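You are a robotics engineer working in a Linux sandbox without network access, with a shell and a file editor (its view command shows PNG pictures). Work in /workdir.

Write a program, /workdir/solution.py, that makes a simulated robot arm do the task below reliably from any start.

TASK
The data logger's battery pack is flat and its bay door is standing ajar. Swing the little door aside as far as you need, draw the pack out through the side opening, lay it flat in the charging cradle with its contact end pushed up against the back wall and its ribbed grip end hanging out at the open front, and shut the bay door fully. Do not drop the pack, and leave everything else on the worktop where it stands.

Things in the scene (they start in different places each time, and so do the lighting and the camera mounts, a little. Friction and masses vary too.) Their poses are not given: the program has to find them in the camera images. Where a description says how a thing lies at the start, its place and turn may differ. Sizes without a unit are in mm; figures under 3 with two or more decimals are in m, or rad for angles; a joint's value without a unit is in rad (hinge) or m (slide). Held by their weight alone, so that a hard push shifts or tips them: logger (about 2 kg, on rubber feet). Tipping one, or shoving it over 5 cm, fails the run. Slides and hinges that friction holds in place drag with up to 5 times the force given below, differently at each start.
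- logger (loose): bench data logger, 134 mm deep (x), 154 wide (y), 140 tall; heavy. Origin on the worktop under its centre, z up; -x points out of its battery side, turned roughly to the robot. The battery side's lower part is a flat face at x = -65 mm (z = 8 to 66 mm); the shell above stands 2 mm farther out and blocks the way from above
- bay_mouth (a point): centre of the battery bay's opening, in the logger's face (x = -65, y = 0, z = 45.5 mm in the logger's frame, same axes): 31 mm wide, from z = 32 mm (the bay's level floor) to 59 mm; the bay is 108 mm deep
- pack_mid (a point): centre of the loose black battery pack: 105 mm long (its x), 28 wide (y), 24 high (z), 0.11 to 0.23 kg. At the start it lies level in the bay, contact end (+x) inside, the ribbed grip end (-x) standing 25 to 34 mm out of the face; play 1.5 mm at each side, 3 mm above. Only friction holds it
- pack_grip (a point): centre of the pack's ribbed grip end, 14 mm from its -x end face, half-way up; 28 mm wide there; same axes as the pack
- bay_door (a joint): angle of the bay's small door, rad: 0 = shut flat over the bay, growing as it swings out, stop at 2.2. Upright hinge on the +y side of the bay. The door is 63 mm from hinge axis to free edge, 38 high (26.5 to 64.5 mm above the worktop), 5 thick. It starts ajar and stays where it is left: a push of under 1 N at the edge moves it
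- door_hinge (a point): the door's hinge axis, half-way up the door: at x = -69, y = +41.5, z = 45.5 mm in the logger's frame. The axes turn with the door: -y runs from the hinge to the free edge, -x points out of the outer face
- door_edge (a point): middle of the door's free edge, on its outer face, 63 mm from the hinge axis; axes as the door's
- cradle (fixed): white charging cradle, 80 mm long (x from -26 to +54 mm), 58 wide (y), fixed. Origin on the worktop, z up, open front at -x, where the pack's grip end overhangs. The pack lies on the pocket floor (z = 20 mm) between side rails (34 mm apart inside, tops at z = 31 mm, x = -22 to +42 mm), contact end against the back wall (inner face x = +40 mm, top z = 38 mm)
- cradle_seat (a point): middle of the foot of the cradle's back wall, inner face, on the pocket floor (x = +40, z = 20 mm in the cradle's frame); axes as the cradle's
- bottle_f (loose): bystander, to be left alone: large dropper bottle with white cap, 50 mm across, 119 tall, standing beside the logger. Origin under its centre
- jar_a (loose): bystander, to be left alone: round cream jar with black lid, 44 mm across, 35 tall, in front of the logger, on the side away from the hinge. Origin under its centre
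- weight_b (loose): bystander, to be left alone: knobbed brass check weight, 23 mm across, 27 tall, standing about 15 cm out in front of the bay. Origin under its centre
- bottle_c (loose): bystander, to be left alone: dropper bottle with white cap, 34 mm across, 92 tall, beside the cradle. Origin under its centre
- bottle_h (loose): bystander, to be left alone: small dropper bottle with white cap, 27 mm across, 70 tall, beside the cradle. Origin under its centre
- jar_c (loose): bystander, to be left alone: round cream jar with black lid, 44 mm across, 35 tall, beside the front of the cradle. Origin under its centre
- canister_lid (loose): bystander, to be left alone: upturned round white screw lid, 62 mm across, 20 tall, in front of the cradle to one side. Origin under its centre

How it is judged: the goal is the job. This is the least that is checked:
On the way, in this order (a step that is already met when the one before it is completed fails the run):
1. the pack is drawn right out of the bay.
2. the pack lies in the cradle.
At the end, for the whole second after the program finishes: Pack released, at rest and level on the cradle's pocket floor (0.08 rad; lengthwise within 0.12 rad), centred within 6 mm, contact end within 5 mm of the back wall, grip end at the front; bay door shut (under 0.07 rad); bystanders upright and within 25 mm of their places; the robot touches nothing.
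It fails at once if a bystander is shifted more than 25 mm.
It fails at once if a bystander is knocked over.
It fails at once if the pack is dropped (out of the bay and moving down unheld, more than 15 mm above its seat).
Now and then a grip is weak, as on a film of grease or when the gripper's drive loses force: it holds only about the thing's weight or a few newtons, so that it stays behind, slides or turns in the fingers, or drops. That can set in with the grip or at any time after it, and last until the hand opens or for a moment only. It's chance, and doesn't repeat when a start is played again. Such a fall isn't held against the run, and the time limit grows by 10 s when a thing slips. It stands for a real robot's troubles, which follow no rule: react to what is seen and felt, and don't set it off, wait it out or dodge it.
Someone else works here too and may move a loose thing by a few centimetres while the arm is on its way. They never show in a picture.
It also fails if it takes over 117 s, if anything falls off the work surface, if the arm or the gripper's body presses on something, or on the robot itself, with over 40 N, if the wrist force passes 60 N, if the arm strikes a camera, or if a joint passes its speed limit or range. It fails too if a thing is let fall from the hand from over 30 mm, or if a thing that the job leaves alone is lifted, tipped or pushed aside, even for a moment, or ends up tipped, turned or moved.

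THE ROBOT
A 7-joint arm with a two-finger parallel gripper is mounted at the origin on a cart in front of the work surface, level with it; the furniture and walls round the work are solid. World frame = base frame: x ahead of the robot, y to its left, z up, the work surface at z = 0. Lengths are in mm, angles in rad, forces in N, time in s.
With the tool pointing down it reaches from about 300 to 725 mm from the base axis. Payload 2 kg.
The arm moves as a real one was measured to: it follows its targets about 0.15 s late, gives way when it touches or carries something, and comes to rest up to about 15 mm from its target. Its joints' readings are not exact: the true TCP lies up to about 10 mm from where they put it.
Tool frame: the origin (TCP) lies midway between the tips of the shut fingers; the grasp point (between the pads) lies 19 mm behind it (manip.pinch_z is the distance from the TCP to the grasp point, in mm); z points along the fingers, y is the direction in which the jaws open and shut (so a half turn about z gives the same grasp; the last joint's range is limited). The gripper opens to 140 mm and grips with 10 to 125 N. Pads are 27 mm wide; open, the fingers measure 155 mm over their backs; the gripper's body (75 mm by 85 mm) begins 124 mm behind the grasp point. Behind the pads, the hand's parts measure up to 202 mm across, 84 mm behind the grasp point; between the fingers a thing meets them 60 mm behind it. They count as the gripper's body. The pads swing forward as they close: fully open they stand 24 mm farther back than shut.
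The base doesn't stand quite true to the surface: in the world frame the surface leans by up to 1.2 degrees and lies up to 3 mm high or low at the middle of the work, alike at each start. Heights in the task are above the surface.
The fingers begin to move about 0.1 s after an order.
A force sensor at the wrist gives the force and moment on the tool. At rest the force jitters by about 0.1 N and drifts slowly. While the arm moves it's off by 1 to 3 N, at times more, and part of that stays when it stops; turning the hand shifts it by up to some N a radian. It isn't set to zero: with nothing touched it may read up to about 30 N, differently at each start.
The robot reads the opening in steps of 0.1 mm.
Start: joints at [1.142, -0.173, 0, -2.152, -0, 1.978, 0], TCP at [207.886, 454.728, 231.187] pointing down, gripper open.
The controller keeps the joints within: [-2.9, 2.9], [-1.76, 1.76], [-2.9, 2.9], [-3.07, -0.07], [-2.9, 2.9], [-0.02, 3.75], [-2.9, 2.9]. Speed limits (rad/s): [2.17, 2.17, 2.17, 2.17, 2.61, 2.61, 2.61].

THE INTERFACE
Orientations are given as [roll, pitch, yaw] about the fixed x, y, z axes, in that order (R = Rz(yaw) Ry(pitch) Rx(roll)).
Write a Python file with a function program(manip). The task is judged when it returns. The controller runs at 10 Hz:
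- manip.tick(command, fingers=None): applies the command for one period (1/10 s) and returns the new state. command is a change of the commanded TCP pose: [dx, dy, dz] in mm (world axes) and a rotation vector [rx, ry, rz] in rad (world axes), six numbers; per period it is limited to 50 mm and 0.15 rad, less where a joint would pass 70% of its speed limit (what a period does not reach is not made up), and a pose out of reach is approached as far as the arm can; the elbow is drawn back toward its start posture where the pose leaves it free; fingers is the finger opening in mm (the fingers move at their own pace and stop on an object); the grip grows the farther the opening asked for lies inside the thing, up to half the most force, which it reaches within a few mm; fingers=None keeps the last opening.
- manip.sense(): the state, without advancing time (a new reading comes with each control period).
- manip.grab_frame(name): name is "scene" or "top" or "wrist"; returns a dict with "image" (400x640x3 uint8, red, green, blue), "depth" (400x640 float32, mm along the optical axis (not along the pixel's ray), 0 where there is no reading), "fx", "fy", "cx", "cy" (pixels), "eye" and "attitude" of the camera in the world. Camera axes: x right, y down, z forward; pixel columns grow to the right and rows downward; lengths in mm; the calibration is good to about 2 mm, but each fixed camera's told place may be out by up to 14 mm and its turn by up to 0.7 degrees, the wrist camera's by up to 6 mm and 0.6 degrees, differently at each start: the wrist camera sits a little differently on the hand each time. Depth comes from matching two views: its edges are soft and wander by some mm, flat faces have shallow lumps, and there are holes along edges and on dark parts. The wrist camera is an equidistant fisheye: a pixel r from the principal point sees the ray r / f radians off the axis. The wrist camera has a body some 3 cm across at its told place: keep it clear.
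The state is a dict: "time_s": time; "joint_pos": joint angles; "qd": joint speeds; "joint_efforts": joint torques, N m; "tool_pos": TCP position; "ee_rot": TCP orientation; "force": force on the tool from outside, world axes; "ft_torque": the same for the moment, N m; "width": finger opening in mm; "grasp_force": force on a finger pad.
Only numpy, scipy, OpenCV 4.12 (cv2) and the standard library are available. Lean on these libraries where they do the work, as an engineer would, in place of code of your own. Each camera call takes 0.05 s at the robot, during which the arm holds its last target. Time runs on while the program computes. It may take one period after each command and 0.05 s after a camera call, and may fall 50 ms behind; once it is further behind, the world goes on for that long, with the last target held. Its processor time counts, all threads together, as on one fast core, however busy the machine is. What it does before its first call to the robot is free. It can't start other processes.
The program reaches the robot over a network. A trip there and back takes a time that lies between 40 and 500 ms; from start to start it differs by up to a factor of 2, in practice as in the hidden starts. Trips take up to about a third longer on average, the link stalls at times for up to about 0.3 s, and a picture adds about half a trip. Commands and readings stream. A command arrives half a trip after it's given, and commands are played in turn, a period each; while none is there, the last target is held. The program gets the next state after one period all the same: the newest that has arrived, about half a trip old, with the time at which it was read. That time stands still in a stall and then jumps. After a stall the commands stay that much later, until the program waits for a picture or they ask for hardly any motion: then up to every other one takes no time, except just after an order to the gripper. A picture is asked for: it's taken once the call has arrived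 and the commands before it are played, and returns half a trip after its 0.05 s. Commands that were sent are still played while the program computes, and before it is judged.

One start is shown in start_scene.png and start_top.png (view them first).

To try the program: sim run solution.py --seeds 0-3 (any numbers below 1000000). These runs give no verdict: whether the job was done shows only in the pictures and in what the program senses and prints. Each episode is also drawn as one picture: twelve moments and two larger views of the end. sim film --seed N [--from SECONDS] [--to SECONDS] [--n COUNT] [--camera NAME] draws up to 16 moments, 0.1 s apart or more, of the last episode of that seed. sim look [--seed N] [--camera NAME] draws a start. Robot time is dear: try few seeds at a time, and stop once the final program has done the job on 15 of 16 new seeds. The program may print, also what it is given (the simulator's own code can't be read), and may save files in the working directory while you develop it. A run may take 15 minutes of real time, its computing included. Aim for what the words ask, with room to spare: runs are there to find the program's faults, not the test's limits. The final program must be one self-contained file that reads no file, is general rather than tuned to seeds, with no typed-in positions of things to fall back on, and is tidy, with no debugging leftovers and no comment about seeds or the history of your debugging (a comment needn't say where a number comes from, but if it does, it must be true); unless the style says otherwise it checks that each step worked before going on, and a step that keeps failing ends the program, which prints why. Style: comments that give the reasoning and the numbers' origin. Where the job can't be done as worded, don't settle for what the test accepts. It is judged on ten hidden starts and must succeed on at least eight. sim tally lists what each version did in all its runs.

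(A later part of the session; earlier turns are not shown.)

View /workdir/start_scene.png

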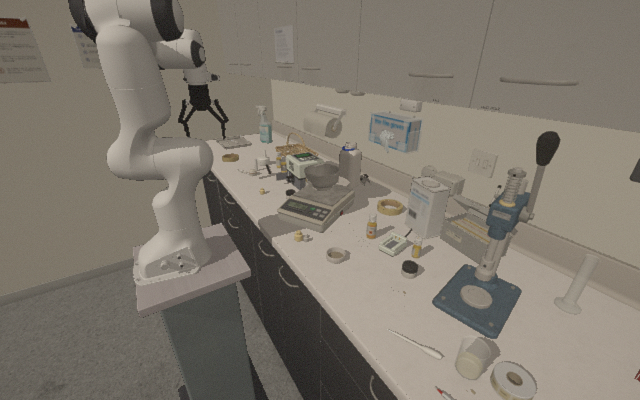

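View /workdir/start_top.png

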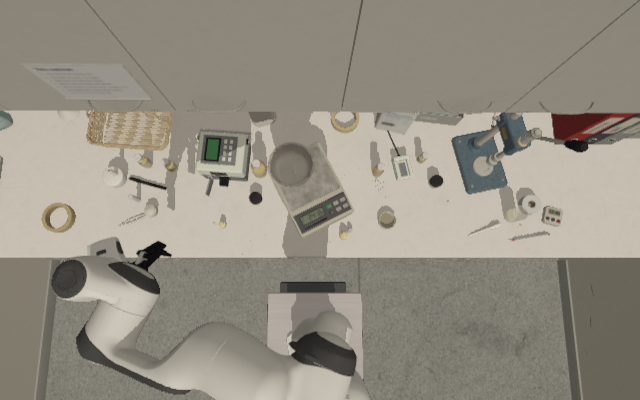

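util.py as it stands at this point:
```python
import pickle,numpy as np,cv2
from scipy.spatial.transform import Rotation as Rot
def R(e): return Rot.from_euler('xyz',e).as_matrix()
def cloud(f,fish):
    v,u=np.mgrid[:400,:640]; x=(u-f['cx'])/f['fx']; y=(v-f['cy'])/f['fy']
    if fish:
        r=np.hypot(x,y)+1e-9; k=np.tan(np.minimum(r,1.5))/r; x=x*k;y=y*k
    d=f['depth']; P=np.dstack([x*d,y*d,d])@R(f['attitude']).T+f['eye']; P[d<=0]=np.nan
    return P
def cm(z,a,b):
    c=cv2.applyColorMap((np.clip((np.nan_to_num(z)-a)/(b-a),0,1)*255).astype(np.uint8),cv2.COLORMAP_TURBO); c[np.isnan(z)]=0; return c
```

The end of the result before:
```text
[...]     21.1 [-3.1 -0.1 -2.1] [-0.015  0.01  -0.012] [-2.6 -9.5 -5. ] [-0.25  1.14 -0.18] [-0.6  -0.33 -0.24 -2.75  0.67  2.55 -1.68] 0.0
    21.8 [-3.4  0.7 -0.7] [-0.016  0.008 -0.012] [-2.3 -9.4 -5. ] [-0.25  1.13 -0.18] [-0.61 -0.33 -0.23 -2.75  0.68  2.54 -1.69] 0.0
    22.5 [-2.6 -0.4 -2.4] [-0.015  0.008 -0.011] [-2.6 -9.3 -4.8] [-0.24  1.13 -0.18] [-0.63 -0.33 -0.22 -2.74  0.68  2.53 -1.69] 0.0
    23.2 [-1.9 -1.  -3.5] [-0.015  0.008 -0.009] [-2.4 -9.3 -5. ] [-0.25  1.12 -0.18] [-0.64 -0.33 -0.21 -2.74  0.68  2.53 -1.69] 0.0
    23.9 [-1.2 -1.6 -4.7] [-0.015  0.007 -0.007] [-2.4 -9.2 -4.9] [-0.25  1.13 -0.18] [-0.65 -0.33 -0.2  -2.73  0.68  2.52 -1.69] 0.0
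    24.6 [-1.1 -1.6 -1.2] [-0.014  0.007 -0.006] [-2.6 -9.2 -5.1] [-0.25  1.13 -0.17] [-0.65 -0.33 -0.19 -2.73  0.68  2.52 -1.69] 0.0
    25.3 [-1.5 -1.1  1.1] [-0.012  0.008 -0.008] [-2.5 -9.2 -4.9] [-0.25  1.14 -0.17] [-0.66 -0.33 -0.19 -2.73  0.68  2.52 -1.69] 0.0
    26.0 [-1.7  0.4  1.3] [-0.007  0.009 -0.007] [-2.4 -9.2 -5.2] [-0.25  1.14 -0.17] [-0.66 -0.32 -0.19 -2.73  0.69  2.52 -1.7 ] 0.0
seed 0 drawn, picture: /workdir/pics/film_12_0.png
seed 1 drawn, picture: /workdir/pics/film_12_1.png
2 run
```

```bash
cd /workdir; cat base.py - > probe1.py <<'E'
import pickle,os
def tool(yaw,t): return rotz(yaw)@rot([0,-t,0])@rot([np.pi,0,0])
def program(manip):
    s=manip.sense(); cp=s['tool_pos'].copy(); cR=rot(s['ee_rot']); log=[]; fr=[]; gp=cp.copy(); gR=cR.copy()
    def tick(d,w=None):
        nonlocal cp,cR,s
        s=manip.tick(d,w); cp=cp+d[:3]; cR=Rot.from_rotvec(d[3:]).as_matrix()@cR; log.append((cp.copy(),cR.copy(),s)); return s
    def go(p,R,w=None,v=200,hold=14,pr=False):
        nonlocal gp,gR
        d=np.r_[p-gp,Rot.from_matrix(R@gR.T).as_rotvec()]; gp,gR=p,R
        n=int(max(np.linalg.norm(d[:3])/v*15,np.linalg.norm(d[3:])/0.06,3))
        u=np.diff((1-np.cos(np.linspace(0,np.pi,n+1)))/2)
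        for k in u: tick(d*k,w)
        for k in range(hold):
            e=np.r_[p-s['tool_pos'],Rot.from_matrix(R@rot(s['ee_rot']).T).as_rotvec()]
            tick(e*(0.22 if k>3 else 0),w)
            if pr and k%2: print('   ',e[:3].round(1),e[3:].round(3))
        print('%.1f'%s['time_s'],(s['tool_pos']-p).round(1),Rot.from_matrix(rot(s['ee_rot'])@R.T).as_rotvec().round(3),s['force'].round(1),s['ft_torque'].round(2),s['joint_pos'].round(2),s['width'])
    def snap():
        f=manip.grab_frame('wrist'); fr.append((f,tick(np.zeros(6))))
    L,C,_=survey(manip.grab_frame('top'))
    def at(o,p): return np.array([o[0],o[1],0])+rotz(o[2])@p
    go(at(L,[-170,0,170]),tool(L[2],.5),70,hold=5); snap()
    go(at(L,[-130,0,105]),tool(L[2],.5),70,hold=24,pr=True); snap()
    for w in (50,0):
        go(at(L,[-130,0,105]),tool(L[2],.5),w,hold=4); snap()
    go(at(L,[-190,0,190]),tool(L[2],.5),70,hold=0)
    go(at(C,[-100,0,190]),tool(C[2],.5),70,hold=5); snap()
    go(at(C,[-70,0,100]),tool(C[2],.5),70,hold=24,pr=True); snap()
    go(at(C,[-60,0,70]),tool(C[2],.5),28); snap()
    pickle.dump((L,C,log,fr),open('d/p1_%d.pkl'%sum(x.startswith('p1') for x in os.listdir('d')),'wb'))
E
sim run probe1.py --seeds 0-1; cat > t2.py <<'E'
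from util import *
for i in range(2):
    L,C,log,fr=pickle.load(open(f'd/p1_{i}.pkl','rb'))
    rows=[np.vstack([f['image'][...,::-1],cm(cloud(f,1)[...,2],-10,150)]) for f,s in fr]
    cv2.imwrite(f'a{i}.png',np.vstack([np.hstack([rows[k] for k in (0,1,3)]),np.hstack(rows[4:])]))
E
python3 t2.py
```

View /workdir/a0.png

View /workdir/a1.png

```text
seed 0: ran (24.07 s)
  peaks (forces smoothed over 0.04 s; joint_speed as a share of its limit): {'wrist_N': 2.34, 'joint_speed': 0.48}
  printed:
    3.2 [-6.2  1.2 -3.1] [0.011 0.019 0.018] [  8.5   3.4 -12.5] [0.35 1.03 0.  ] [ 0.96 -0.02  0.11 -2.25 -0.61  2.26  1.7 ] 70.06
        [ 30.6   1.6 -46.9] [ 0.015 -0.012  0.006]
        [10.  10.4 -7.6] [ 0.028 -0.016  0.012]
        [3.8 9.6 6. ] [ 0.025 -0.018  0.011]
        [1.6 5.8 2.4] [ 0.019 -0.014  0.01 ]
        [1.8 4.6 2.1] [ 0.017 -0.013  0.008]
        [0.6 0.4 0.4] [ 0.008 -0.006  0.003]
        [-1.  -2.6 -0.8] [ 0.001  0.001 -0.001]
        [-2.4 -4.6 -1.8] [-0.005  0.007 -0.003]
        [-3.5 -5.1 -2.3] [-0.007  0.01  -0.003]
        [-3.6 -4.5 -1.9] [-0.006  0.01  -0.003]
        [-3.1 -2.6 -0.5] [-0.003  0.009 -0.002]
        [-2.6 -1.1  0.7] [-0.001  0.007 -0.001]
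    6.6 [ 2.3  0.4 -1.3] [-0.    -0.007  0.001] [  8.4   3.8 -12.3] [0.4  1.09 0.02] [ 0.98  0.13 -0.   -2.24 -0.74  2.4   1.79] 70.06
    7.8 [ 1.2 -1.3 -0.5] [-0.001 -0.008  0.001] [  8.7   3.8 -12.4] [0.41 1.09 0.03] [ 0.98  0.12 -0.01 -2.25 -0.74  2.4   1.79] 49.972
    9.1 [ 1.3 -1.4 -0.4] [-0.001 -0.008  0.001] [  8.6   3.8 -12.4] [0.41 1.09 0.03] [ 0.99  0.12 -0.02 -2.25 -0.74  2.4   1.79] 0.0
    10.3 [ 42.    1.6 -53.5] [ 0.033 -0.022  0.01 ] [  9.2   3.2 -13.2] [0.35 1.1  0.03] [ 1.03  0.06 -0.01 -2.25 -0.71  2.37  1.79] 69.93599999999999
    16.1 [-6.3  7.6  0.9] [0.037 0.009 0.005] [  8.3   5.4 -12.3] [-0.16  1.08 -0.02] [ 0.5  -0.66 -1.17 -2.52 -0.42  2.54 -0.48] 69.93599999999999
        [ 23.8 -11.6 -39.7] [-0.049 -0.012 -0.01 ]
        [ 12.5 -12.4  -6. ] [-0.041 -0.016 -0.008]
        [ 5.5 -8.   0.2] [-0.031 -0.013 -0.006]
        [ 4.3 -5.6 -1.2] [-0.031 -0.008 -0.005]
        [ 3.  -4.9 -1.6] [-0.03  -0.002 -0.006]
        [ 0.4 -2.9 -1.6] [-0.021  0.004 -0.005]
        [-2.1 -0.5 -1.1] [-0.008  0.007 -0.003]
        [-3.6  1.6 -0.4] [ 0.004  0.007 -0.001]
        [-3.8  3.2  0.2] [0.013 0.004 0.001]
        [-2.7  4.7  1. ] [0.018 0.    0.003]
        [-2.   5.6  1.4] [ 0.019 -0.001  0.005]
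        [-2.3  5.1  1.3] [0.017 0.    0.006]
    19.8 [ 3.  -4.2 -0.8] [-0.015 -0.002 -0.006] [  8.3   5.7 -12.3] [ 0.    1.08 -0.  ] [ 0.92 -0.31 -1.55 -2.54  0.12  2.91 -0.89] 69.93599999999999
    22.0 [-1.6 -4.4  0.3] [-0.015  0.008 -0.   ] [  8.2   5.7 -12.3] [-0.01  1.07 -0.01] [ 1.19 -0.31 -1.81 -2.52  0.16  2.97 -0.94] 28.024
seed 1: ran (27.37 s)
  peaks (forces smoothed over 0.04 s; joint_speed as a share of its limit): {'wrist_N': 1.88, 'joint_speed': 0.65}
  printed:
    6.3 [-1.5  7.8 -0.2] [0.016 0.003 0.004] [-2.7 -9.3 -5.4] [-0.33  1.14 -0.18] [ 0.1  -0.88 -1.07 -2.71 -0.41  2.37 -0.89] 70.06
        [ 32.2   2.2 -54.7] [-0.017  0.002 -0.003]
        [ 14.7 -10.9 -19.2] [-0.023  0.    -0.005]
        [ 5.1 -9.3  2.5] [-0.009 -0.019 -0.003]
        [ 3.4 -3.4  2.5] [-0.006 -0.016  0.001]
        [ 0.9 -4.9  0.8] [-0.013 -0.004 -0.001]
        [-1.5 -2.8 -0.3] [-0.013  0.005 -0.001]
        [-4.  -0.4 -1.4] [-0.01   0.013 -0.001]
        [-4.7  1.3 -2. ] [-0.006  0.016 -0.001]
        [-4.3  2.6 -2.3] [ 0.     0.015 -0.001]
        [-3.6  4.2 -2.4] [0.007 0.011 0.   ]
        [-2.5  5.8 -2.1] [0.014 0.005 0.003]
        [-0.9  6.1 -0.8] [ 0.019 -0.002  0.005]
    9.9 [-0.  -5.8  0. ] [-0.021  0.005 -0.007] [-2.6 -9.3 -4.9] [-0.24  1.13 -0.18] [ 0.07 -0.43 -0.91 -2.75  0.24  2.69 -1.35] 70.06
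    11.2 [-1.6 -4.2 -2. ] [-0.022  0.005 -0.012] [-2.3 -9.2 -5.2] [-0.22  1.13 -0.17] [-0.01 -0.39 -0.82 -2.75  0.34  2.69 -1.42] 49.972
    12.5 [-2.9 -3.5 -2.6] [-0.024  0.006 -0.013] [-2.6 -9.3 -4.8] [-0.22  1.13 -0.18] [-0.09 -0.37 -0.73 -2.75  0.42  2.68 -1.48] 0.0
    13.8 [ 43.1   3.9 -73.2] [-0.028  0.014 -0.007] [-1.2 -9.5 -6.2] [-0.25  1.12 -0.18] [-0.25 -0.37 -0.6  -2.73  0.43  2.6  -1.51] 69.56400000000001
    19.2 [-7.7 -8.9 -4.4] [-0.025  0.017  0.001] [-3.6 -8.9 -4.8] [ 0.08  1.15 -0.18] [-0.52 -0.42  1.26 -2.4   0.13  2.62  0.63] 69.93599999999999
        [ 26.8  16.8 -42. ] [ 0.049 -0.023  0.01 ]
        [ 17.   12.2 -14.4] [ 0.028 -0.029  0.003]
        [13.5  8.  -4.5] [ 0.011 -0.035  0.008]
        [13.9  5.  -4.3] [ 0.003 -0.04   0.01 ]
        [13.1  3.3 -3.8] [-0.003 -0.039  0.01 ]
        [ 9.7 -0.8 -2.2] [-0.009 -0.028  0.006]
        [ 3.2 -2.1 -0.1] [-0.009 -0.01   0.003]
        [-2.7 -3.2  1.8] [-0.006  0.008 -0.001]
        [-7.5 -2.5  3.1] [-0.001  0.021 -0.003]
        [-9.8 -1.6  3.5] [ 0.004  0.028 -0.004]
        [-10.2  -1.4   3.6] [ 0.006  0.028 -0.005]
        [-10.5  -1.4   3.4] [ 0.005  0.027 -0.006]
    22.9 [11.   1.2 -2.5] [-0.004 -0.027  0.006] [-3.3 -8.8 -5.1] [ 0.03  1.24 -0.18] [-1.2  -0.4   1.92 -2.37  0.04  2.91  0.73] 69.93599999999999
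    25.2 [ 0.   1.7 -1.1] [0.003 0.002 0.001] [-3.4 -8.7 -4.8] [ 0.03  1.18 -0.17] [-1.32 -0.44  2.06 -2.36  0.19  2.94  0.63] 28.024
seed 0 drawn, picture: /workdir/pics/film_14_0.png
seed 1 drawn, picture: /workdir/pics/film_14_1.png
2 run
```

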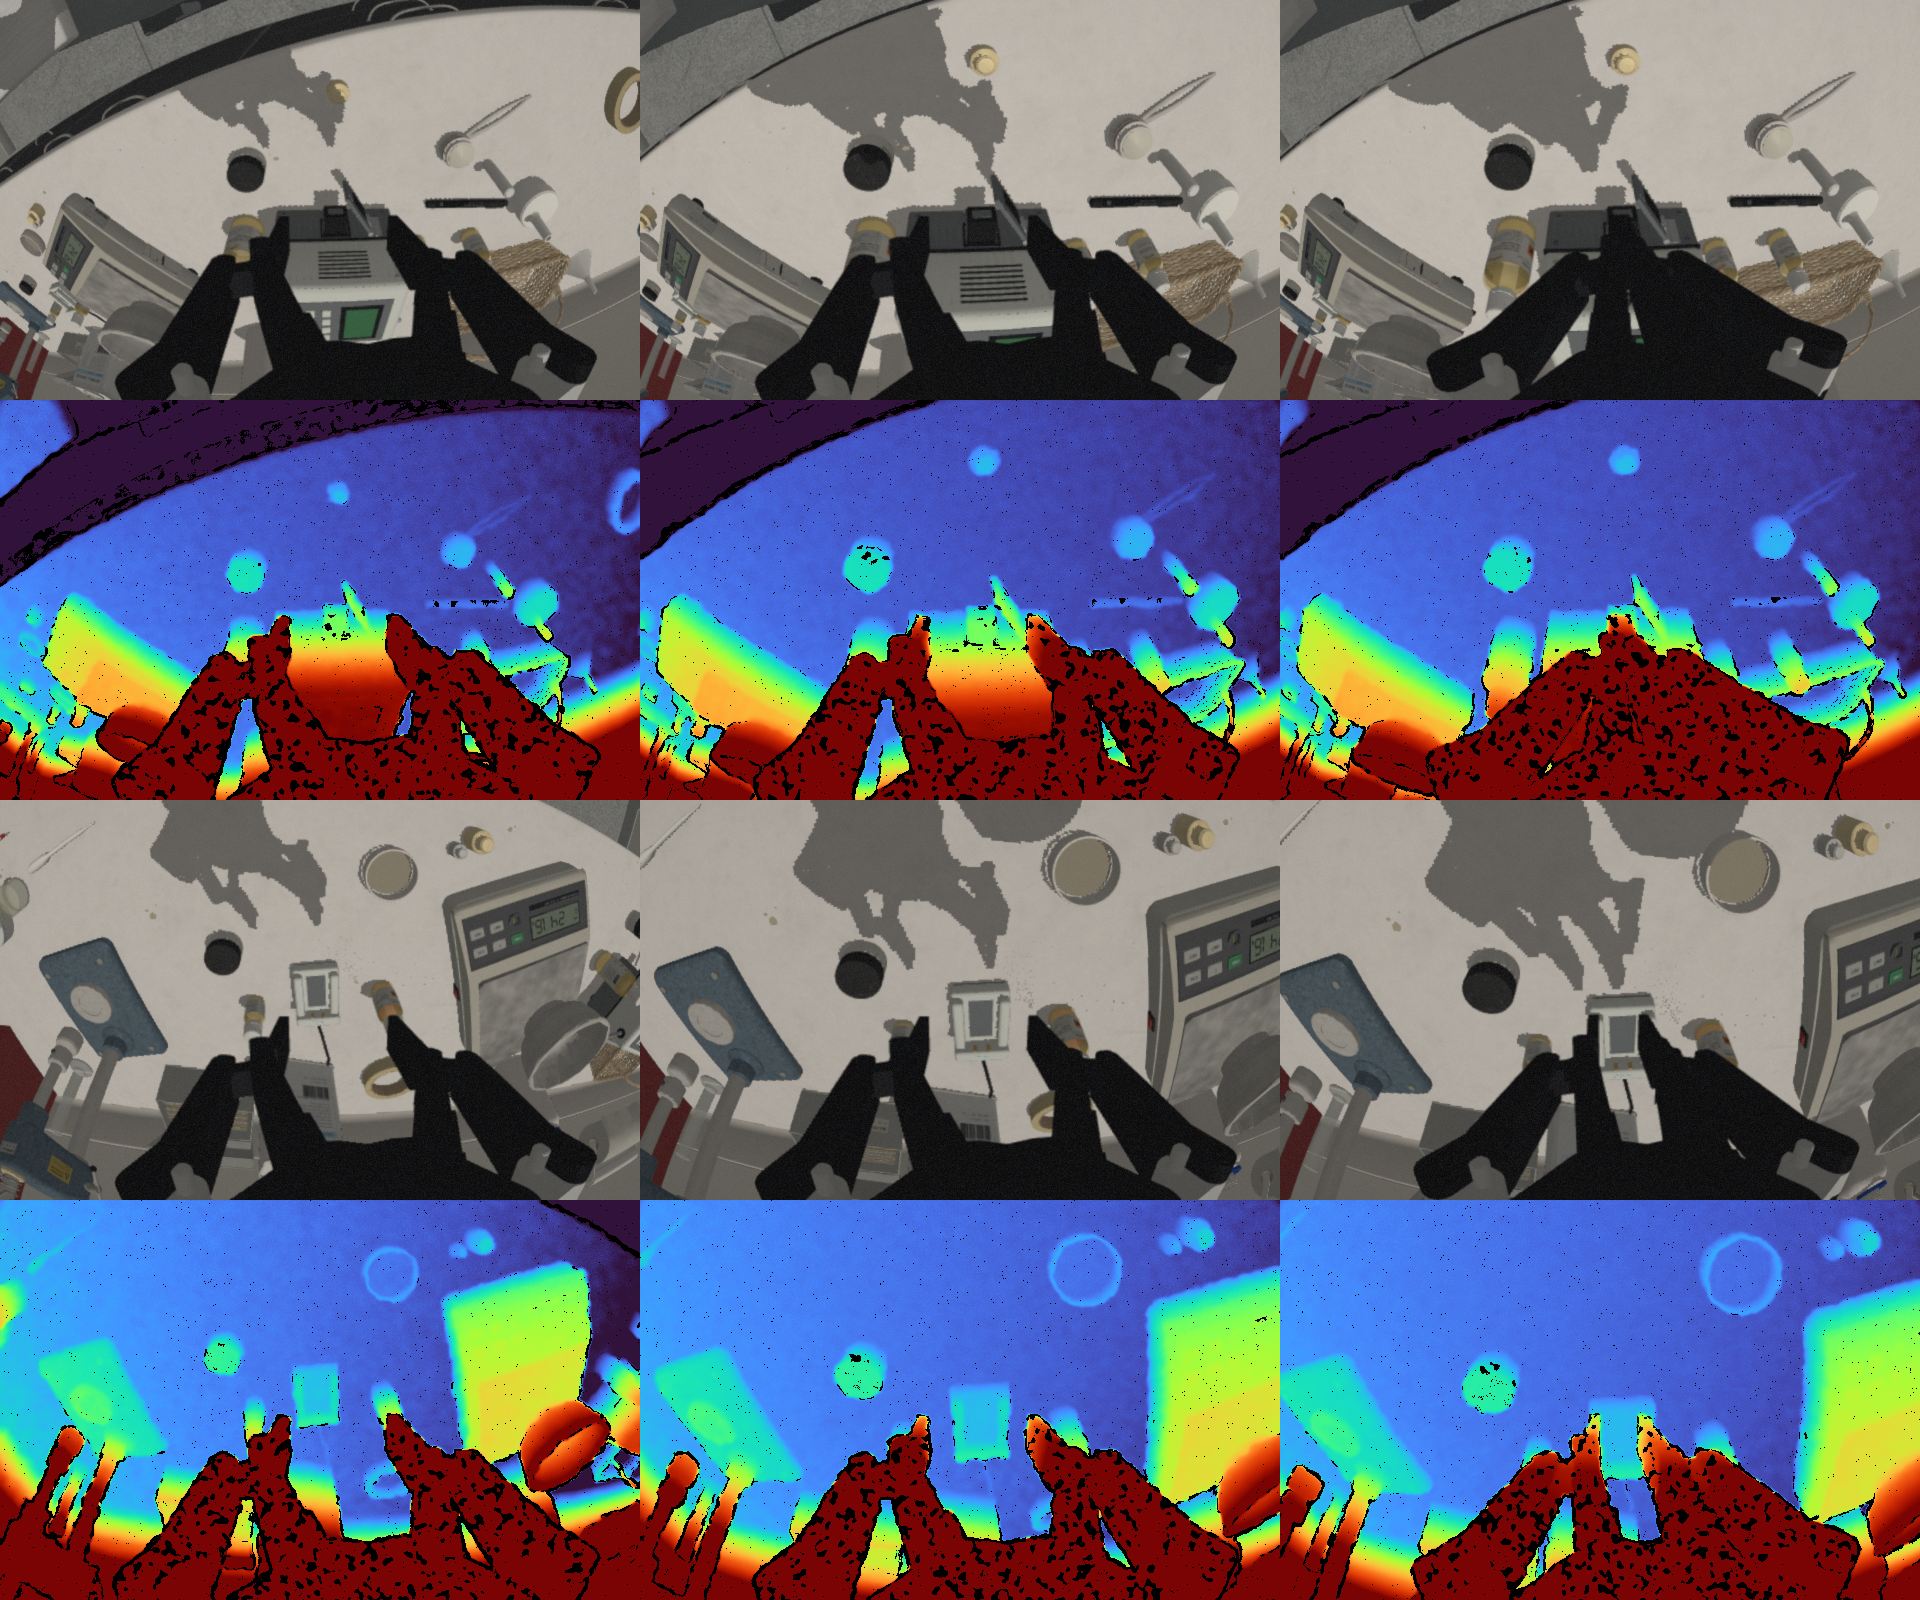

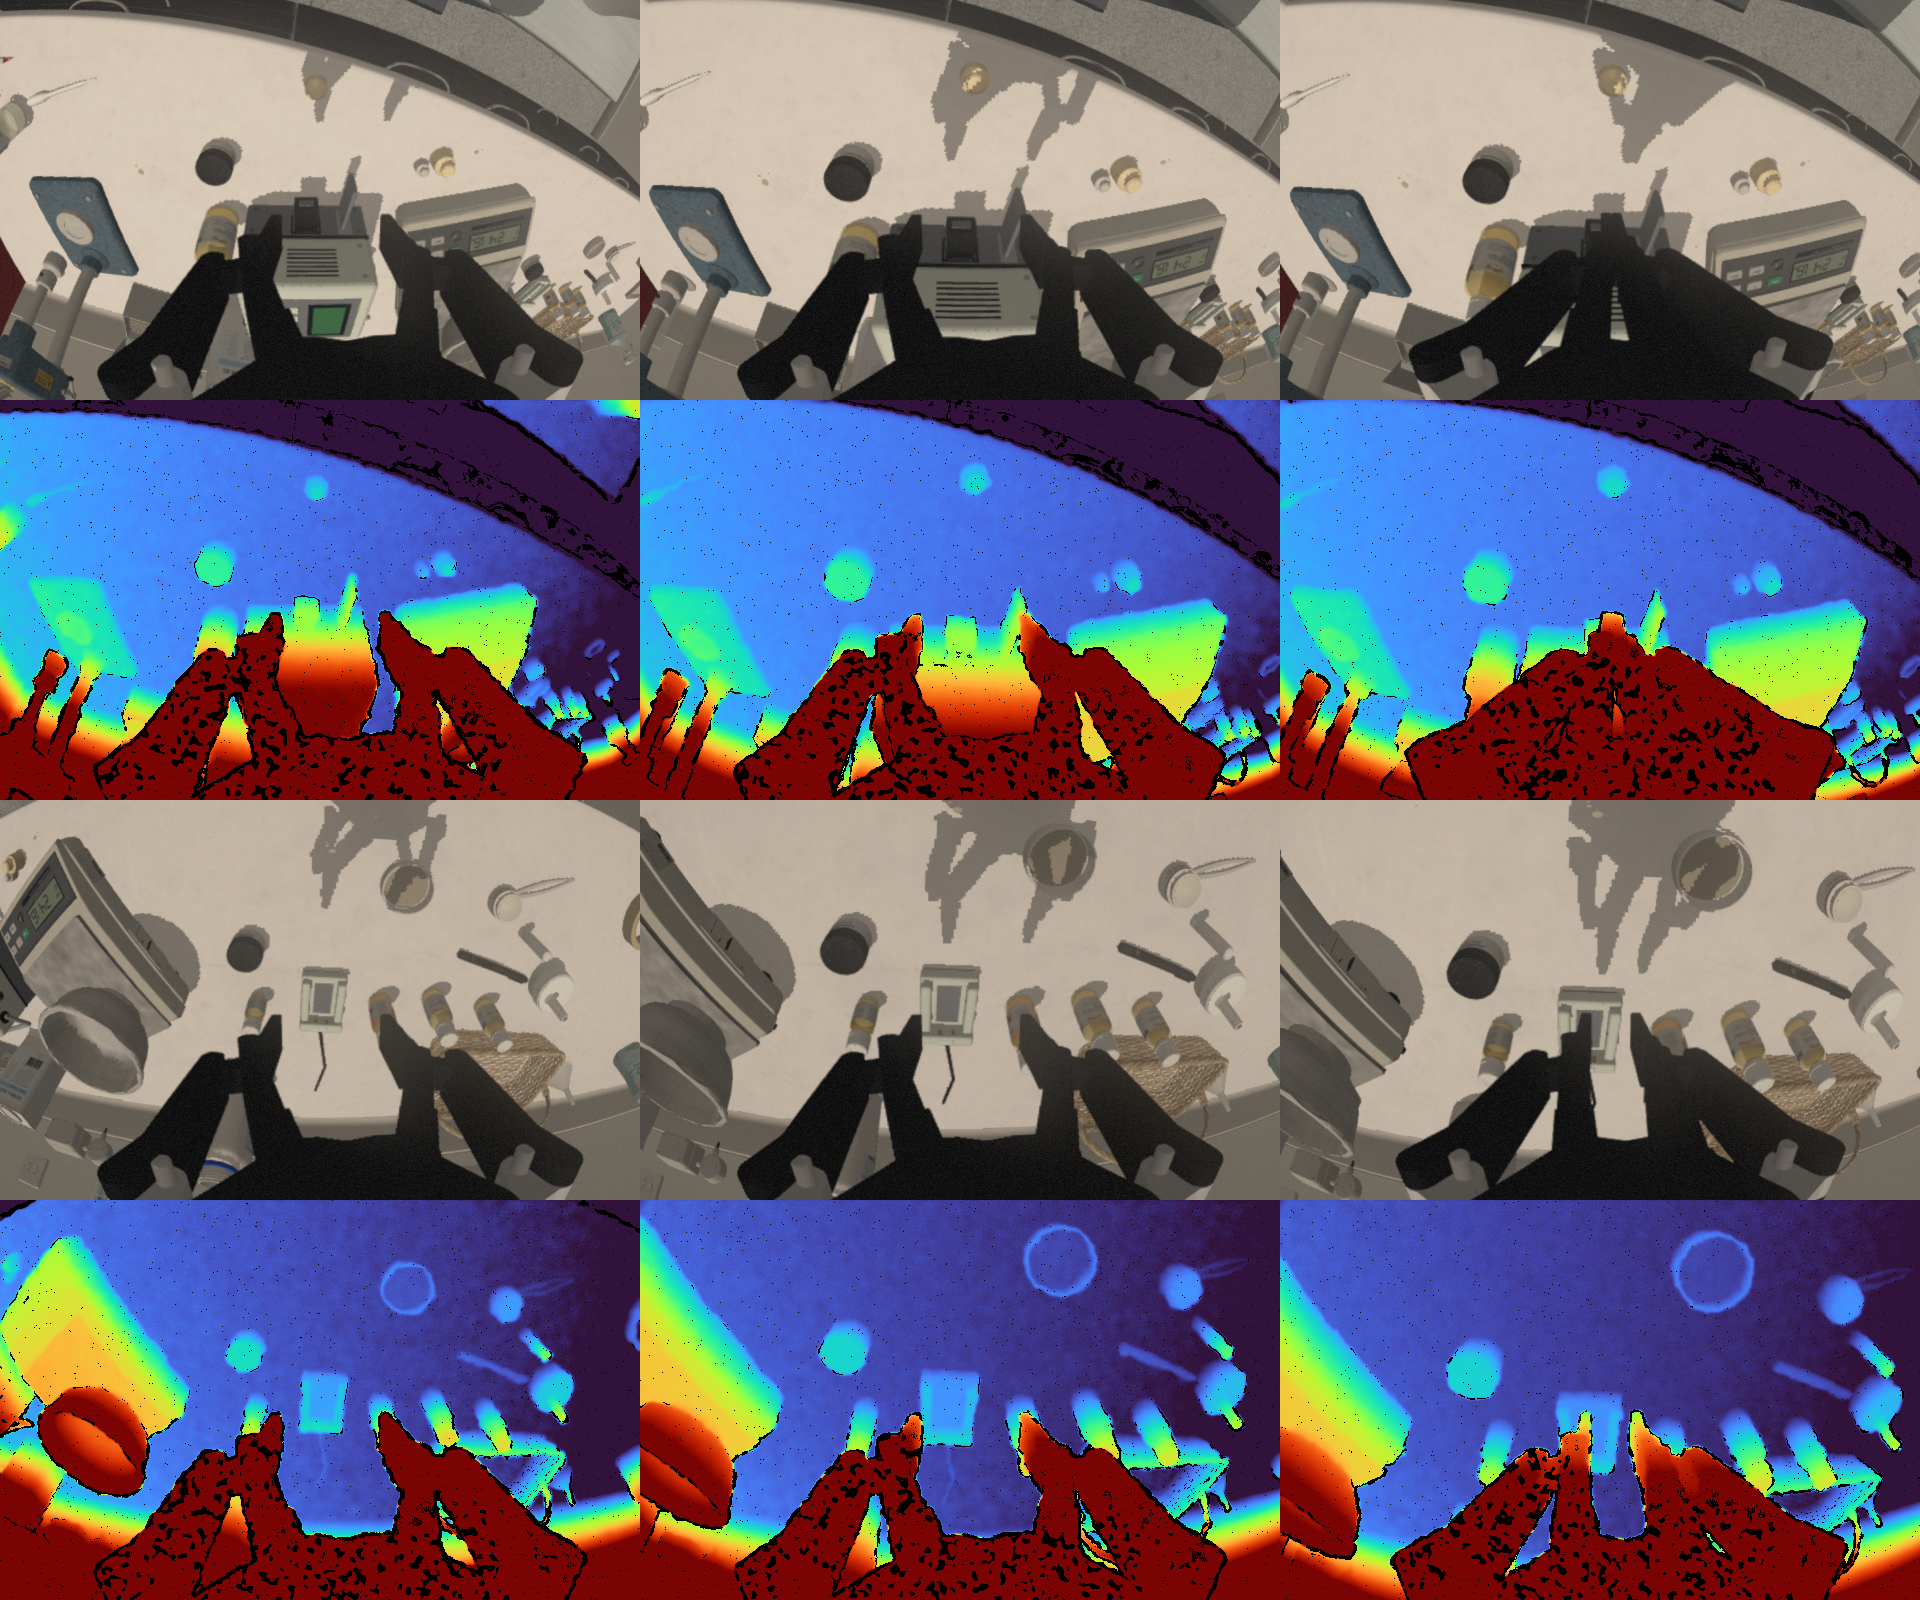

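View /workdir/pics/film_14_0.png

```bash
cd /workdir; cat > kin.py <<'E'
from util import *
DH=[(0,333,0),(0,0,-np.pi/2),(0,316,np.pi/2),(82.5,0,np.pi/2),(-82.5,384,-np.pi/2),(0,0,np.pi/2),(88,0,np.pi/2)]
def fk(q,L=107+0):
    T=np.eye(4); Z=[];O=[]
    for (a,d,al),t in zip(DH,q):
        ca,sa,c,s=np.cos(al),np.sin(al),np.cos(t),np.sin(t)
        T=T@np.array([[c,-s,0,a],[s*ca,c*ca,-sa,-sa*d],[s*sa,c*sa,ca,ca*d],[0,0,0,1]]); Z.append(T[:3,2]);O.append(T[:3,3])
    p=T[:3,3]+T[:3,2]*L; Z=np.array(Z);O=np.array(O)
    return p,T[:3,:3],np.vstack([np.cross(Z,p-O).T,Z.T]),O
E
python3 -c "
from kin import *
np.set_printoptions(precision=3,suppress=True,linewidth=200)
L,C,log,fr=pickle.load(open('d/p1_0.pkl','rb'))
for k in (0,50,150):
  s=log[k][2];p,Rm,J,_=fk(s['joint_pos']);print(Rm.T@(s['tool_pos']-p),Rot.from_matrix(Rm.T@R(s['ee_rot'])).as_rotvec())
for k in range(0,len(log),2):
  cp,cR,s=log[k];print(k,'%.2f'%s['time_s'],cp.round(1),s['tool_pos'].round(1),s['joint_pos'],s['force'].round(1))
"
```

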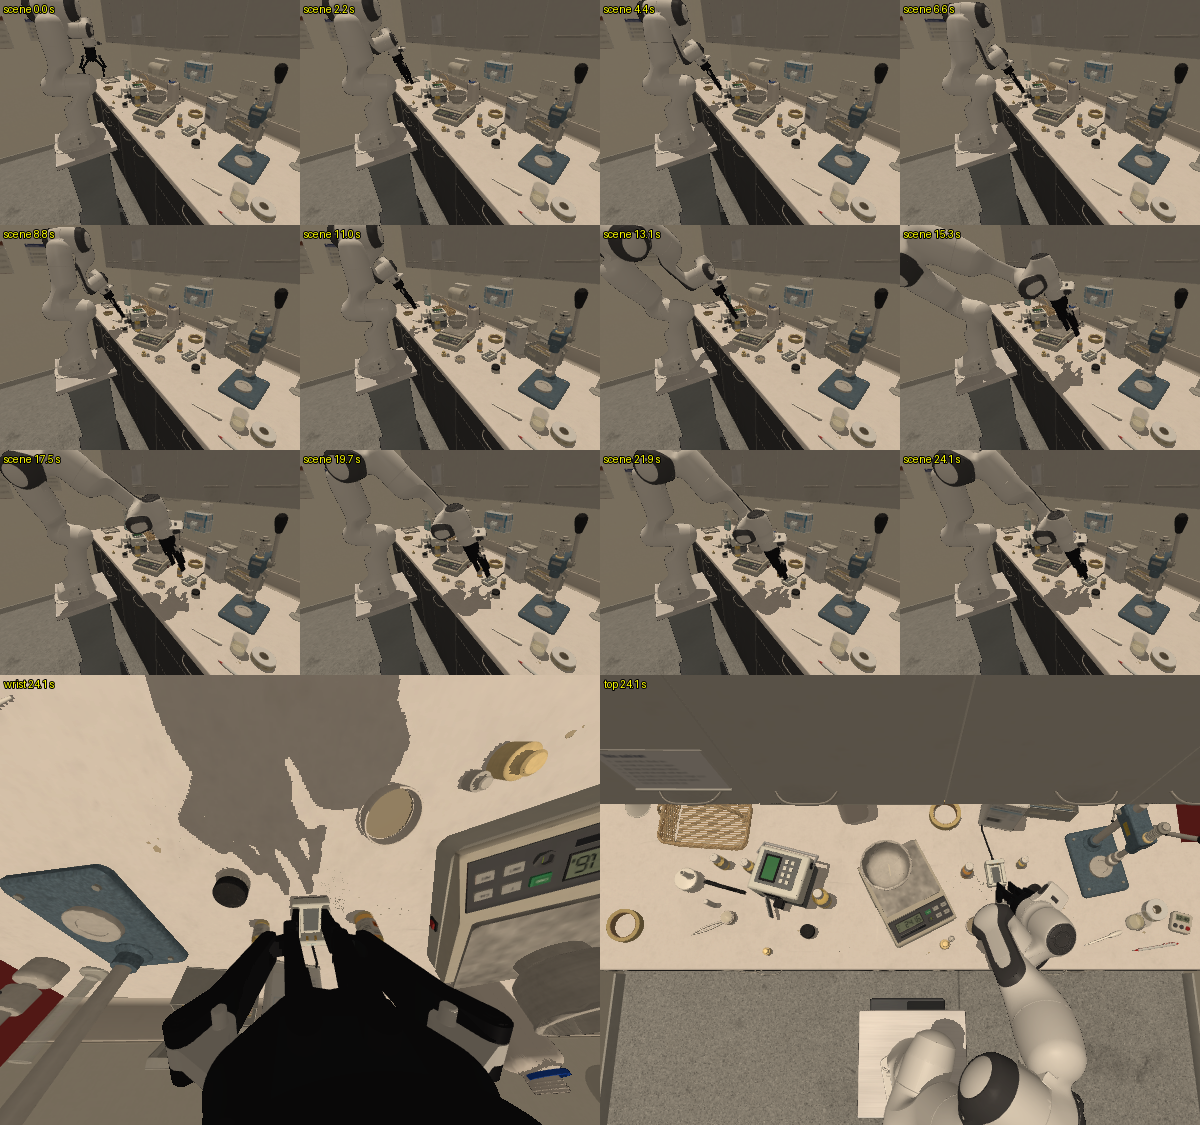

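```text
[  0.     -0.    243.866] [ 0. -0. -0.]
[ -0.     -0.    243.866] [ 0. -0.  0.]
[  0.     -0.    243.866] [0. 0. 0.]
0 0.40 [208.3 453.8 230.3] [207.5 453.9 230.5] [ 1.142 -0.174 -0.    -2.154 -0.     1.978  0.   ] [  4.6   8.9 -14.9]
2 0.60 [214.2 452.8 228.2] [207.5 453.9 230.5] [ 1.142 -0.174 -0.    -2.154 -0.     1.978  0.   ] [  4.6   8.8 -14.9]
4 0.80 [225.6 451.  224.3] [207.5 453.8 230.4] [ 1.142 -0.174  0.    -2.154 -0.     1.978  0.001] [  4.4   9.2 -15. ]
6 1.00 [241.7 448.3 218.7] [209.6 451.3 227.9] [ 1.137 -0.174 -0.    -2.16  -0.001  1.982  0.034] [  4.6   9.  -15.2]
8 1.19 [261.5 445.1 211.8] [220.7 450.1 222.4] [ 1.127 -0.174 -0.    -2.178 -0.022  2.014  0.112] [  5.3   8.9 -14.9]
10 1.40 [283.5 441.5 204.2] [238.3 447.6 214.9] [ 1.114 -0.179  0.001 -2.211 -0.064  2.069  0.246] [  5.9   9.4 -15.1]
12 1.58 [306.3 437.8 196.3] [255.5 444.1 208.5] [ 1.094 -0.186  0.013 -2.246 -0.116  2.124  0.4  ] [  6.5   8.6 -14.3]
14 1.80 [328.3 434.3 188.7] [277.9 439.  200.6] [ 1.061 -0.187  0.036 -2.283 -0.196  2.185  0.619] [  6.9   7.9 -14.5]
16 1.99 [348.1 431.  181.8] [298.4 432.1 195.5] [ 1.028 -0.186  0.061 -2.31  -0.282  2.228  0.838] [  7.9   6.9 -13.8]
18 2.20 [364.2 428.4 176.3] [319.  427.  189.1] [ 0.998 -0.165  0.085 -2.318 -0.374  2.254  1.068] [  7.5   6.1 -13.1]
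20 2.40 [375.6 426.6 172.3] [337.8 421.9 180. ] [ 0.975 -0.129  0.102 -2.313 -0.462  2.266  1.284] [  8.5   5.2 -13.9]
22 2.60 [381.5 425.6 170.3] [354.9 421.4 174.6] [ 0.963 -0.089  0.109 -2.292 -0.533  2.266  1.467] [  8.4   4.3 -13. ]
24 2.80 [382.3 425.5 170. ] [367.6 423.4 169.8] [ 0.959 -0.052  0.109 -2.269 -0.58   2.266  1.599] [  9.1   4.1 -13.3]
26 2.99 [382.3 425.5 170. ] [374.1 425.8 167. ] [ 0.957 -0.03   0.109 -2.254 -0.605  2.266  1.673] [  8.7   3.7 -12.8]
28 3.20 [383.7 425.2 170.7] [376.1 426.7 166.9] [ 0.957 -0.024  0.109 -2.248 -0.611  2.264  1.698] [  8.5   3.4 -12.5]
30 3.83 [387.4 424.2 164.5] [378.2 425.8 168.4] [ 0.957 -0.024  0.108 -2.245 -0.616  2.26   1.707] [  8.5   3.6 -12.7]
32 4.03 [409.  418.5 128.2] [378.2 425.7 168.3] [ 0.957 -0.024  0.108 -2.245 -0.616  2.26   1.708] [  8.4   3.7 -12.6]
34 4.22 [422.4 415.  105.7] [382.3 421.3 163.8] [ 0.957 -0.014  0.1   -2.245 -0.625  2.26   1.712] [  7.9   3.7 -10.7]
36 4.41 [422.4 415.  105.7] [399.4 409.  136. ] [ 0.956  0.044  0.064 -2.247 -0.668  2.295  1.734] [  7.9   4.2 -12.2]
38 4.63 [422.4 415.  105.7] [416.1 403.9  99.9] [ 0.946  0.121  0.031 -2.246 -0.713  2.367  1.76 ] [  9.6   3.3 -14.7]
40 4.83 [424.3 419.6 108.2] [418.8 408.5 101.8] [ 0.946  0.126  0.03  -2.236 -0.716  2.372  1.762] [  8.7   3.9 -12.4]
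42 5.01 [425.1 422.3 109.4] [419.2 409.6 102.6] [ 0.947  0.126  0.03  -2.235 -0.716  2.372  1.762] [  8.6   3.5 -12.6]
44 5.22 [425.9 424.5 110.4] [419.7 413.2 104. ] [ 0.949  0.126  0.029 -2.233 -0.721  2.378  1.766] [  8.8   3.4 -12.4]
46 5.42 [426.3 425.1 110.7] [421.2 416.4 105.3] [ 0.954  0.126  0.025 -2.233 -0.729  2.387  1.773] [  8.5   3.6 -12.6]
48 5.62 [426.  424.2 110.5] [422.6 418.9 106.3] [ 0.959  0.126  0.019 -2.233 -0.737  2.395  1.78 ] [  8.3   3.8 -12.3]
50 5.82 [425.1 422.4 109.8] [423.9 420.2 107.1] [ 0.964  0.126  0.013 -2.233 -0.743  2.4    1.785] [  8.6   3.7 -12.4]
52 6.03 [423.7 420.2 108.8] [424.6 420.1 107.2] [ 0.968  0.126  0.008 -2.233 -0.745  2.401  1.786] [  8.6   3.8 -12.3]
54 6.22 [422.1 418.1 107.9] [424.3 418.7 106.1] [ 0.971  0.126  0.004 -2.235 -0.745  2.402  1.786] [  8.5   3.4 -12.5]
56 6.40 [420.7 416.8 107.5] [423.9 417.2 105. ] [ 0.974  0.126  0.001 -2.238 -0.745  2.402  1.786] [  8.6   3.7 -12.5]
58 6.62 [419.4 416.1 107.7] [423.2 415.6 103.7] [ 0.976  0.126 -0.002 -2.241 -0.745  2.402  1.786] [  8.4   3.8 -12.3]
60 7.24 [419.4 416.1 107.7] [422.  414.1 104.5] [ 0.981  0.119 -0.007 -2.248 -0.745  2.402  1.786] [  8.6   4.  -12.5]
62 7.43 [419.4 416.1 107.7] [422.  414.  104.4] [ 0.981  0.119 -0.007 -2.248 -0.745  2.402  1.786] [  8.5   3.8 -12.4]
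64 7.65 [419.4 416.1 107.7] [422.1 414.  104.5] [ 0.983  0.119 -0.009 -2.248 -0.745  2.402  1.786] [  8.6   3.8 -12.4]
66 7.84 [419.4 416.1 107.7] [422.1 413.9 104.5] [ 0.985  0.119 -0.01  -2.248 -0.745  2.402  1.786] [  8.7   3.8 -12.4]
68 8.47 [419.4 416.1 107.7] [422.2 413.9 104.5] [ 0.989  0.119 -0.015 -2.248 -0.745  2.402  1.786] [  8.7   3.8 -12.3]
70 8.68 [419.4 416.1 107.7] [422.2 413.9 104.6] [ 0.989  0.119 -0.015 -2.248 -0.745  2.402  1.786] [  8.6   3.8 -12.4]
72 8.86 [419.4 416.1 107.7] [422.2 413.9 104.6] [ 0.99   0.119 -0.016 -2.248 -0.745  2.402  1.786] [  8.7   3.8 -12.5]
74 9.07 [419.4 416.1 107.7] [422.3 413.8 104.6] [ 0.991  0.119 -0.017 -2.248 -0.745  2.402  1.786] [  8.6   3.8 -12.4]
76 9.72 [416.6 416.8 111.9] [422.3 413.8 104.6] [ 0.995  0.119 -0.021 -2.248 -0.745  2.402  1.786] [  8.6   3.7 -12.4]
78 9.91 [396.9 422.1 140.7] [422.3 413.8 104.6] [ 0.995  0.119 -0.021 -2.248 -0.745  2.402  1.786] [  8.6   3.7 -12.4]
80 10.12 [372.4 428.6 176.7] [420.7 417.9 109.2] [ 1.001  0.111 -0.021 -2.248 -0.744  2.402  1.786] [  9.8   3.1 -14. ]
82 10.32 [361.5 431.5 192.7] [404.9 432.2 136.5] [ 1.033  0.057 -0.011 -2.248 -0.714  2.366  1.786] [  9.2   3.2 -13.2]
84 10.49 [361.9 429.  192.7] [380.  438.3 173. ] [ 1.066 -0.022  0.015 -2.247 -0.669  2.281  1.777] [  8.1   3.5 -11.3]
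86 10.72 [363.1 421.6 192.7] [365.4 436.2 195.4] [ 1.083 -0.073  0.03  -2.247 -0.641  2.223  1.764] [  7.9   3.5 -10.6]
88 10.93 [365.1 409.3 192.7] [364.7 432.3 192.5] [ 1.083 -0.073  0.029 -2.252 -0.64   2.22   1.762] [  8.4   3.5 -12.6]
90 11.10 [367.9 392.4 192.7] [366.6 426.9 189.7] [ 1.081 -0.074  0.024 -2.259 -0.64   2.22   1.756] [  8.5   3.5 -12.7]
92 11.32 [371.4 371.  192.7] [369.6 412.4 189. ] [ 1.071 -0.097  0.016 -2.286 -0.64   2.22   1.739] [  8.3   3.6 -12.4]
94 11.52 [375.5 345.5 192.7] [371.5 391.3 190. ] [ 1.058 -0.14   0.006 -2.331 -0.64   2.22   1.715] [  8.5   3.7 -12.8]
96 11.72 [380.3 316.3 192.7] [373.8 367.6 189.9] [ 1.04  -0.193 -0.007 -2.388 -0.64   2.233  1.682] [  8.5   3.4 -12.2]
98 11.92 [385.7 283.6 192.7] [377.  341.7 188.6] [ 1.014 -0.255 -0.025 -2.455 -0.64   2.259  1.638] [  9.2   3.8 -12.1]
100 12.11 [391.5 248.1 192.7] [381.  313.5 188. ] [ 0.984 -0.323 -0.047 -2.526 -0.645  2.286  1.587] [  8.8   3.9 -12.4]
102 12.31 [397.7 210.2 192.7] [386.6 280.4 187.7] [ 0.946 -0.403 -0.077 -2.603 -0.658  2.316  1.522] [  8.8   4.  -12.5]
104 12.51 [404.2 170.4 192.7] [392.6 244.3 187.4] [ 0.899 -0.489 -0.114 -2.681 -0.675  2.345  1.443] [  8.3   5.  -12.9]
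106 12.72 [411.  129.3 192.7] [399.3 202.5 187.2] [ 0.839 -0.585 -0.166 -2.759 -0.694  2.373  1.337] [  8.6   3.9 -12.3]
108 12.92 [417.8  87.5 192.7] [405.4 163.4 187.1] [ 0.78  -0.67  -0.225 -2.821 -0.717  2.394  1.228] [  8.6   3.9 -12.9]
110 13.12 [424.7  45.5 192.7] [411.7 121.3 187.2] [ 0.717 -0.754 -0.305 -2.872 -0.749  2.409  1.102] [  8.2   4.7 -12.3]
112 13.32 [431.5   3.9 192.7] [417.7  78.8 187.5] [ 0.656 -0.828 -0.402 -2.906 -0.789  2.416  0.968] [  8.8   4.  -12.5]
114 13.53 [438.2 -36.6 192.7] [423.3  37.1 187.8] [ 0.597 -0.887 -0.509 -2.922 -0.828  2.421  0.826] [  8.2   5.2 -12.9]
116 13.72 [444.6 -75.5 192.7] [427.7  -1.4 186.8] [ 0.547 -0.925 -0.613 -2.923 -0.86   2.428  0.69 ] [  8.2   5.  -12.8]
118 13.92 [ 450.6 -112.3  192.7] [432.3 -40.1 186.8] [ 0.507 -0.95  -0.72  -2.906 -0.885  2.433  0.552] [  7.9   3.9 -12.7]
120 14.12 [ 456.2 -146.4  192.7] [438.1 -77.4 187.9] [ 0.486 -0.956 -0.818 -2.868 -0.895  2.436  0.419] [  8.7   4.6 -12.2]
122 14.30 [ 461.3 -177.4  192.7] [ 443.2 -109.7  189.6] [ 0.477 -0.956 -0.898 -2.826 -0.895  2.439  0.305] [  8.6   5.  -12.3]
124 14.52 [ 465.7 -204.8  192.7] [ 448.8 -145.3  192.2] [ 0.473 -0.951 -0.978 -2.776 -0.885  2.448  0.177] [  8.5   5.3 -12. ]
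126 14.69 [ 469.6 -228.3  192.7] [ 453.  -169.1  193. ] [ 0.472 -0.927 -1.025 -2.733 -0.841  2.463  0.071] [  8.4   5.  -12.4]
128 14.92 [ 472.7 -247.5  192.7] [ 457.5 -199.7  192.9] [ 0.472 -0.877 -1.073 -2.676 -0.77   2.484 -0.059] [  8.3   4.5 -12.8]
130 15.10 [ 475.1 -262.1  192.7] [ 459.8 -222.5  192.5] [ 0.472 -0.835 -1.104 -2.634 -0.709  2.498 -0.155] [  8.1   5.5 -12. ]
132 15.32 [ 476.7 -272.   192.7] [ 462.6 -243.4  192.4] [ 0.479 -0.79  -1.135 -2.591 -0.64   2.509 -0.253] [  8.    5.  -12.5]
134 15.50 [ 477.6 -276.9  192.7] [ 465.6 -256.1  192.3] [ 0.49  -0.757 -1.157 -2.56  -0.584  2.516 -0.323] [  8.4   4.9 -12.1]
136 15.71 [ 477.7 -277.5  192.7] [ 468.1 -266.2  192.2] [ 0.496 -0.722 -1.172 -2.534 -0.524  2.523 -0.389] [  8.7   5.3 -11.9]
138 15.92 [ 477.7 -277.5  192.7] [ 470.4 -270.6  192.2] [ 0.496 -0.69  -1.175 -2.52  -0.469  2.531 -0.44 ] [  8.3   5.4 -12.4]
140 16.12 [ 479.4 -279.2  192.3] [ 472.9 -270.8  190.9] [ 0.496 -0.664 -1.175 -2.516 -0.421  2.543 -0.477] [  8.3   5.4 -12.3]
142 16.80 [ 480.8 -279.   187.8] [ 476.1 -273.1  189.4] [ 0.468 -0.597 -1.143 -2.514 -0.322  2.572 -0.55 ] [  8.4   5.5 -12.5]
144 17.00 [ 491.  -278.   157.3] [ 476.1 -273.3  189.6] [ 0.466 -0.596 -1.142 -2.514 -0.318  2.572 -0.553] [  8.3   5.2 -12.5]
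146 17.18 [ 503.6 -276.8  119.2] [ 477.6 -271.9  189. ] [ 0.463 -0.584 -1.139 -2.516 -0.282  2.58  -0.581] [  8.    5.2 -11.2]
148 17.39 [ 509.2 -276.2  102.3] [ 480.8 -266.7  161.6] [ 0.505 -0.516 -1.19  -2.546 -0.198  2.661 -0.65 ] [  7.9   5.4 -11.8]
150 17.60 [ 509.2 -276.2  102.3] [ 491.6 -262.8  118.7] [ 0.694 -0.424 -1.368 -2.559 -0.085  2.783 -0.742] [  8.5   5.7 -14. ]
152 17.80 [ 509.2 -276.2  102.3] [ 501.1 -265.    99.9] [ 0.844 -0.381 -1.5   -2.551 -0.024  2.848 -0.789] [  8.7   5.7 -13. ]
154 17.99 [ 512.2 -280.3  102.4] [ 504.5 -269.4  100.9] [ 0.865 -0.374 -1.519 -2.54  -0.003  2.852 -0.807] [  8.3   5.3 -12.1]
156 18.19 [ 514.1 -282.8  101.9] [ 504.9 -269.7  101.3] [ 0.865 -0.373 -1.519 -2.539  0.014  2.853 -0.823] [  8.1   5.3 -12.4]
158 18.40 [ 515.7 -285.1  101.2] [ 507.4 -271.6  101.7] [ 0.876 -0.368 -1.527 -2.539  0.031  2.866 -0.839] [  8.3   5.4 -12.2]
160 18.60 [ 516.1 -286.6  100.5] [ 510.  -273.8  101.4] [ 0.893 -0.357 -1.538 -2.539  0.047  2.883 -0.85 ] [  7.9   5.6 -12.3]
162 18.80 [ 515.5 -287.1  100. ] [ 512.  -276.1  100.8] [ 0.909 -0.343 -1.548 -2.539  0.061  2.898 -0.859] [  8.2   5.7 -12.3]
164 18.98 [ 514.  -286.6   99.7] [ 512.8 -277.8  100.1] [ 0.92  -0.33  -1.554 -2.539  0.073  2.907 -0.865] [  8.4   5.3 -12.5]
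166 19.19 [ 512.3 -285.4   99.7] [ 512.4 -279.2   99.4] [ 0.924 -0.318 -1.555 -2.539  0.084  2.91  -0.871] [  8.    5.7 -12.4]
168 19.40 [ 511.  -283.5  100.1] [ 511.3 -280.7   98.7] [ 0.924 -0.31  -1.555 -2.539  0.094  2.91  -0.877] [  8.1   5.2 -12.7]
170 19.60 [ 510.1 -281.1  100.6] [ 510.9 -281.1   98.5] [ 0.924 -0.307 -1.555 -2.539  0.104  2.91  -0.884] [  8.4   5.5 -12.4]
172 19.80 [ 509.1 -278.7  101.2] [ 512.  -279.6   99.2] [ 0.923 -0.307 -1.55  -2.539  0.116  2.91  -0.89 ] [  8.3   5.7 -12.3]
174 20.42 [ 511.6 -278.5   93.7] [ 511.  -277.7  101.1] [ 0.893 -0.307 -1.519 -2.547  0.141  2.91  -0.909] [  8.3   5.3 -12.4]
176 20.62 [ 519.1 -277.7   71.2] [ 511.1 -277.6  101.1] [ 0.893 -0.307 -1.519 -2.547  0.143  2.91  -0.91 ] [  8.4   5.4 -12.5]
178 20.83 [ 519.1 -277.7   71.2] [ 508.3 -274.6   92.5] [ 0.939 -0.307 -1.565 -2.548  0.161  2.911 -0.929] [  7.9   5.2 -11. ]
180 21.02 [ 519.1 -277.7   71.2] [ 508.5 -270.7   71.4] [ 1.106 -0.307 -1.725 -2.548  0.166  2.948 -0.937] [  8.    5.7 -13.7]
182 21.22 [ 523.1 -279.5   71.2] [ 512.6 -271.3   69.3] [ 1.155 -0.307 -1.767 -2.54   0.166  2.959 -0.937] [  8.9   5.4 -12.1]
184 21.41 [ 525.9 -280.5   71.4] [ 512.5 -273.8   69.8] [ 1.155 -0.307 -1.771 -2.538  0.166  2.959 -0.937] [  8.1   5.8 -12.1]
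186 21.63 [ 528.6 -280.6   71.4] [ 514.3 -276.1   70.1] [ 1.172 -0.307 -1.787 -2.532  0.166  2.962 -0.937] [  8.4   5.5 -12.7]
188 21.82 [ 530.5 -279.6   71.4] [ 515.9 -278.1   70.3] [ 1.185 -0.307 -1.8   -2.528  0.165  2.965 -0.937] [  8.6   5.5 -12.4]
190 22.01 [ 531.6 -277.9   71.2] [ 517.3 -278.8   70.3] [ 1.195 -0.31  -1.81  -2.525  0.159  2.968 -0.937] [  8.2   5.7 -12.3]
```

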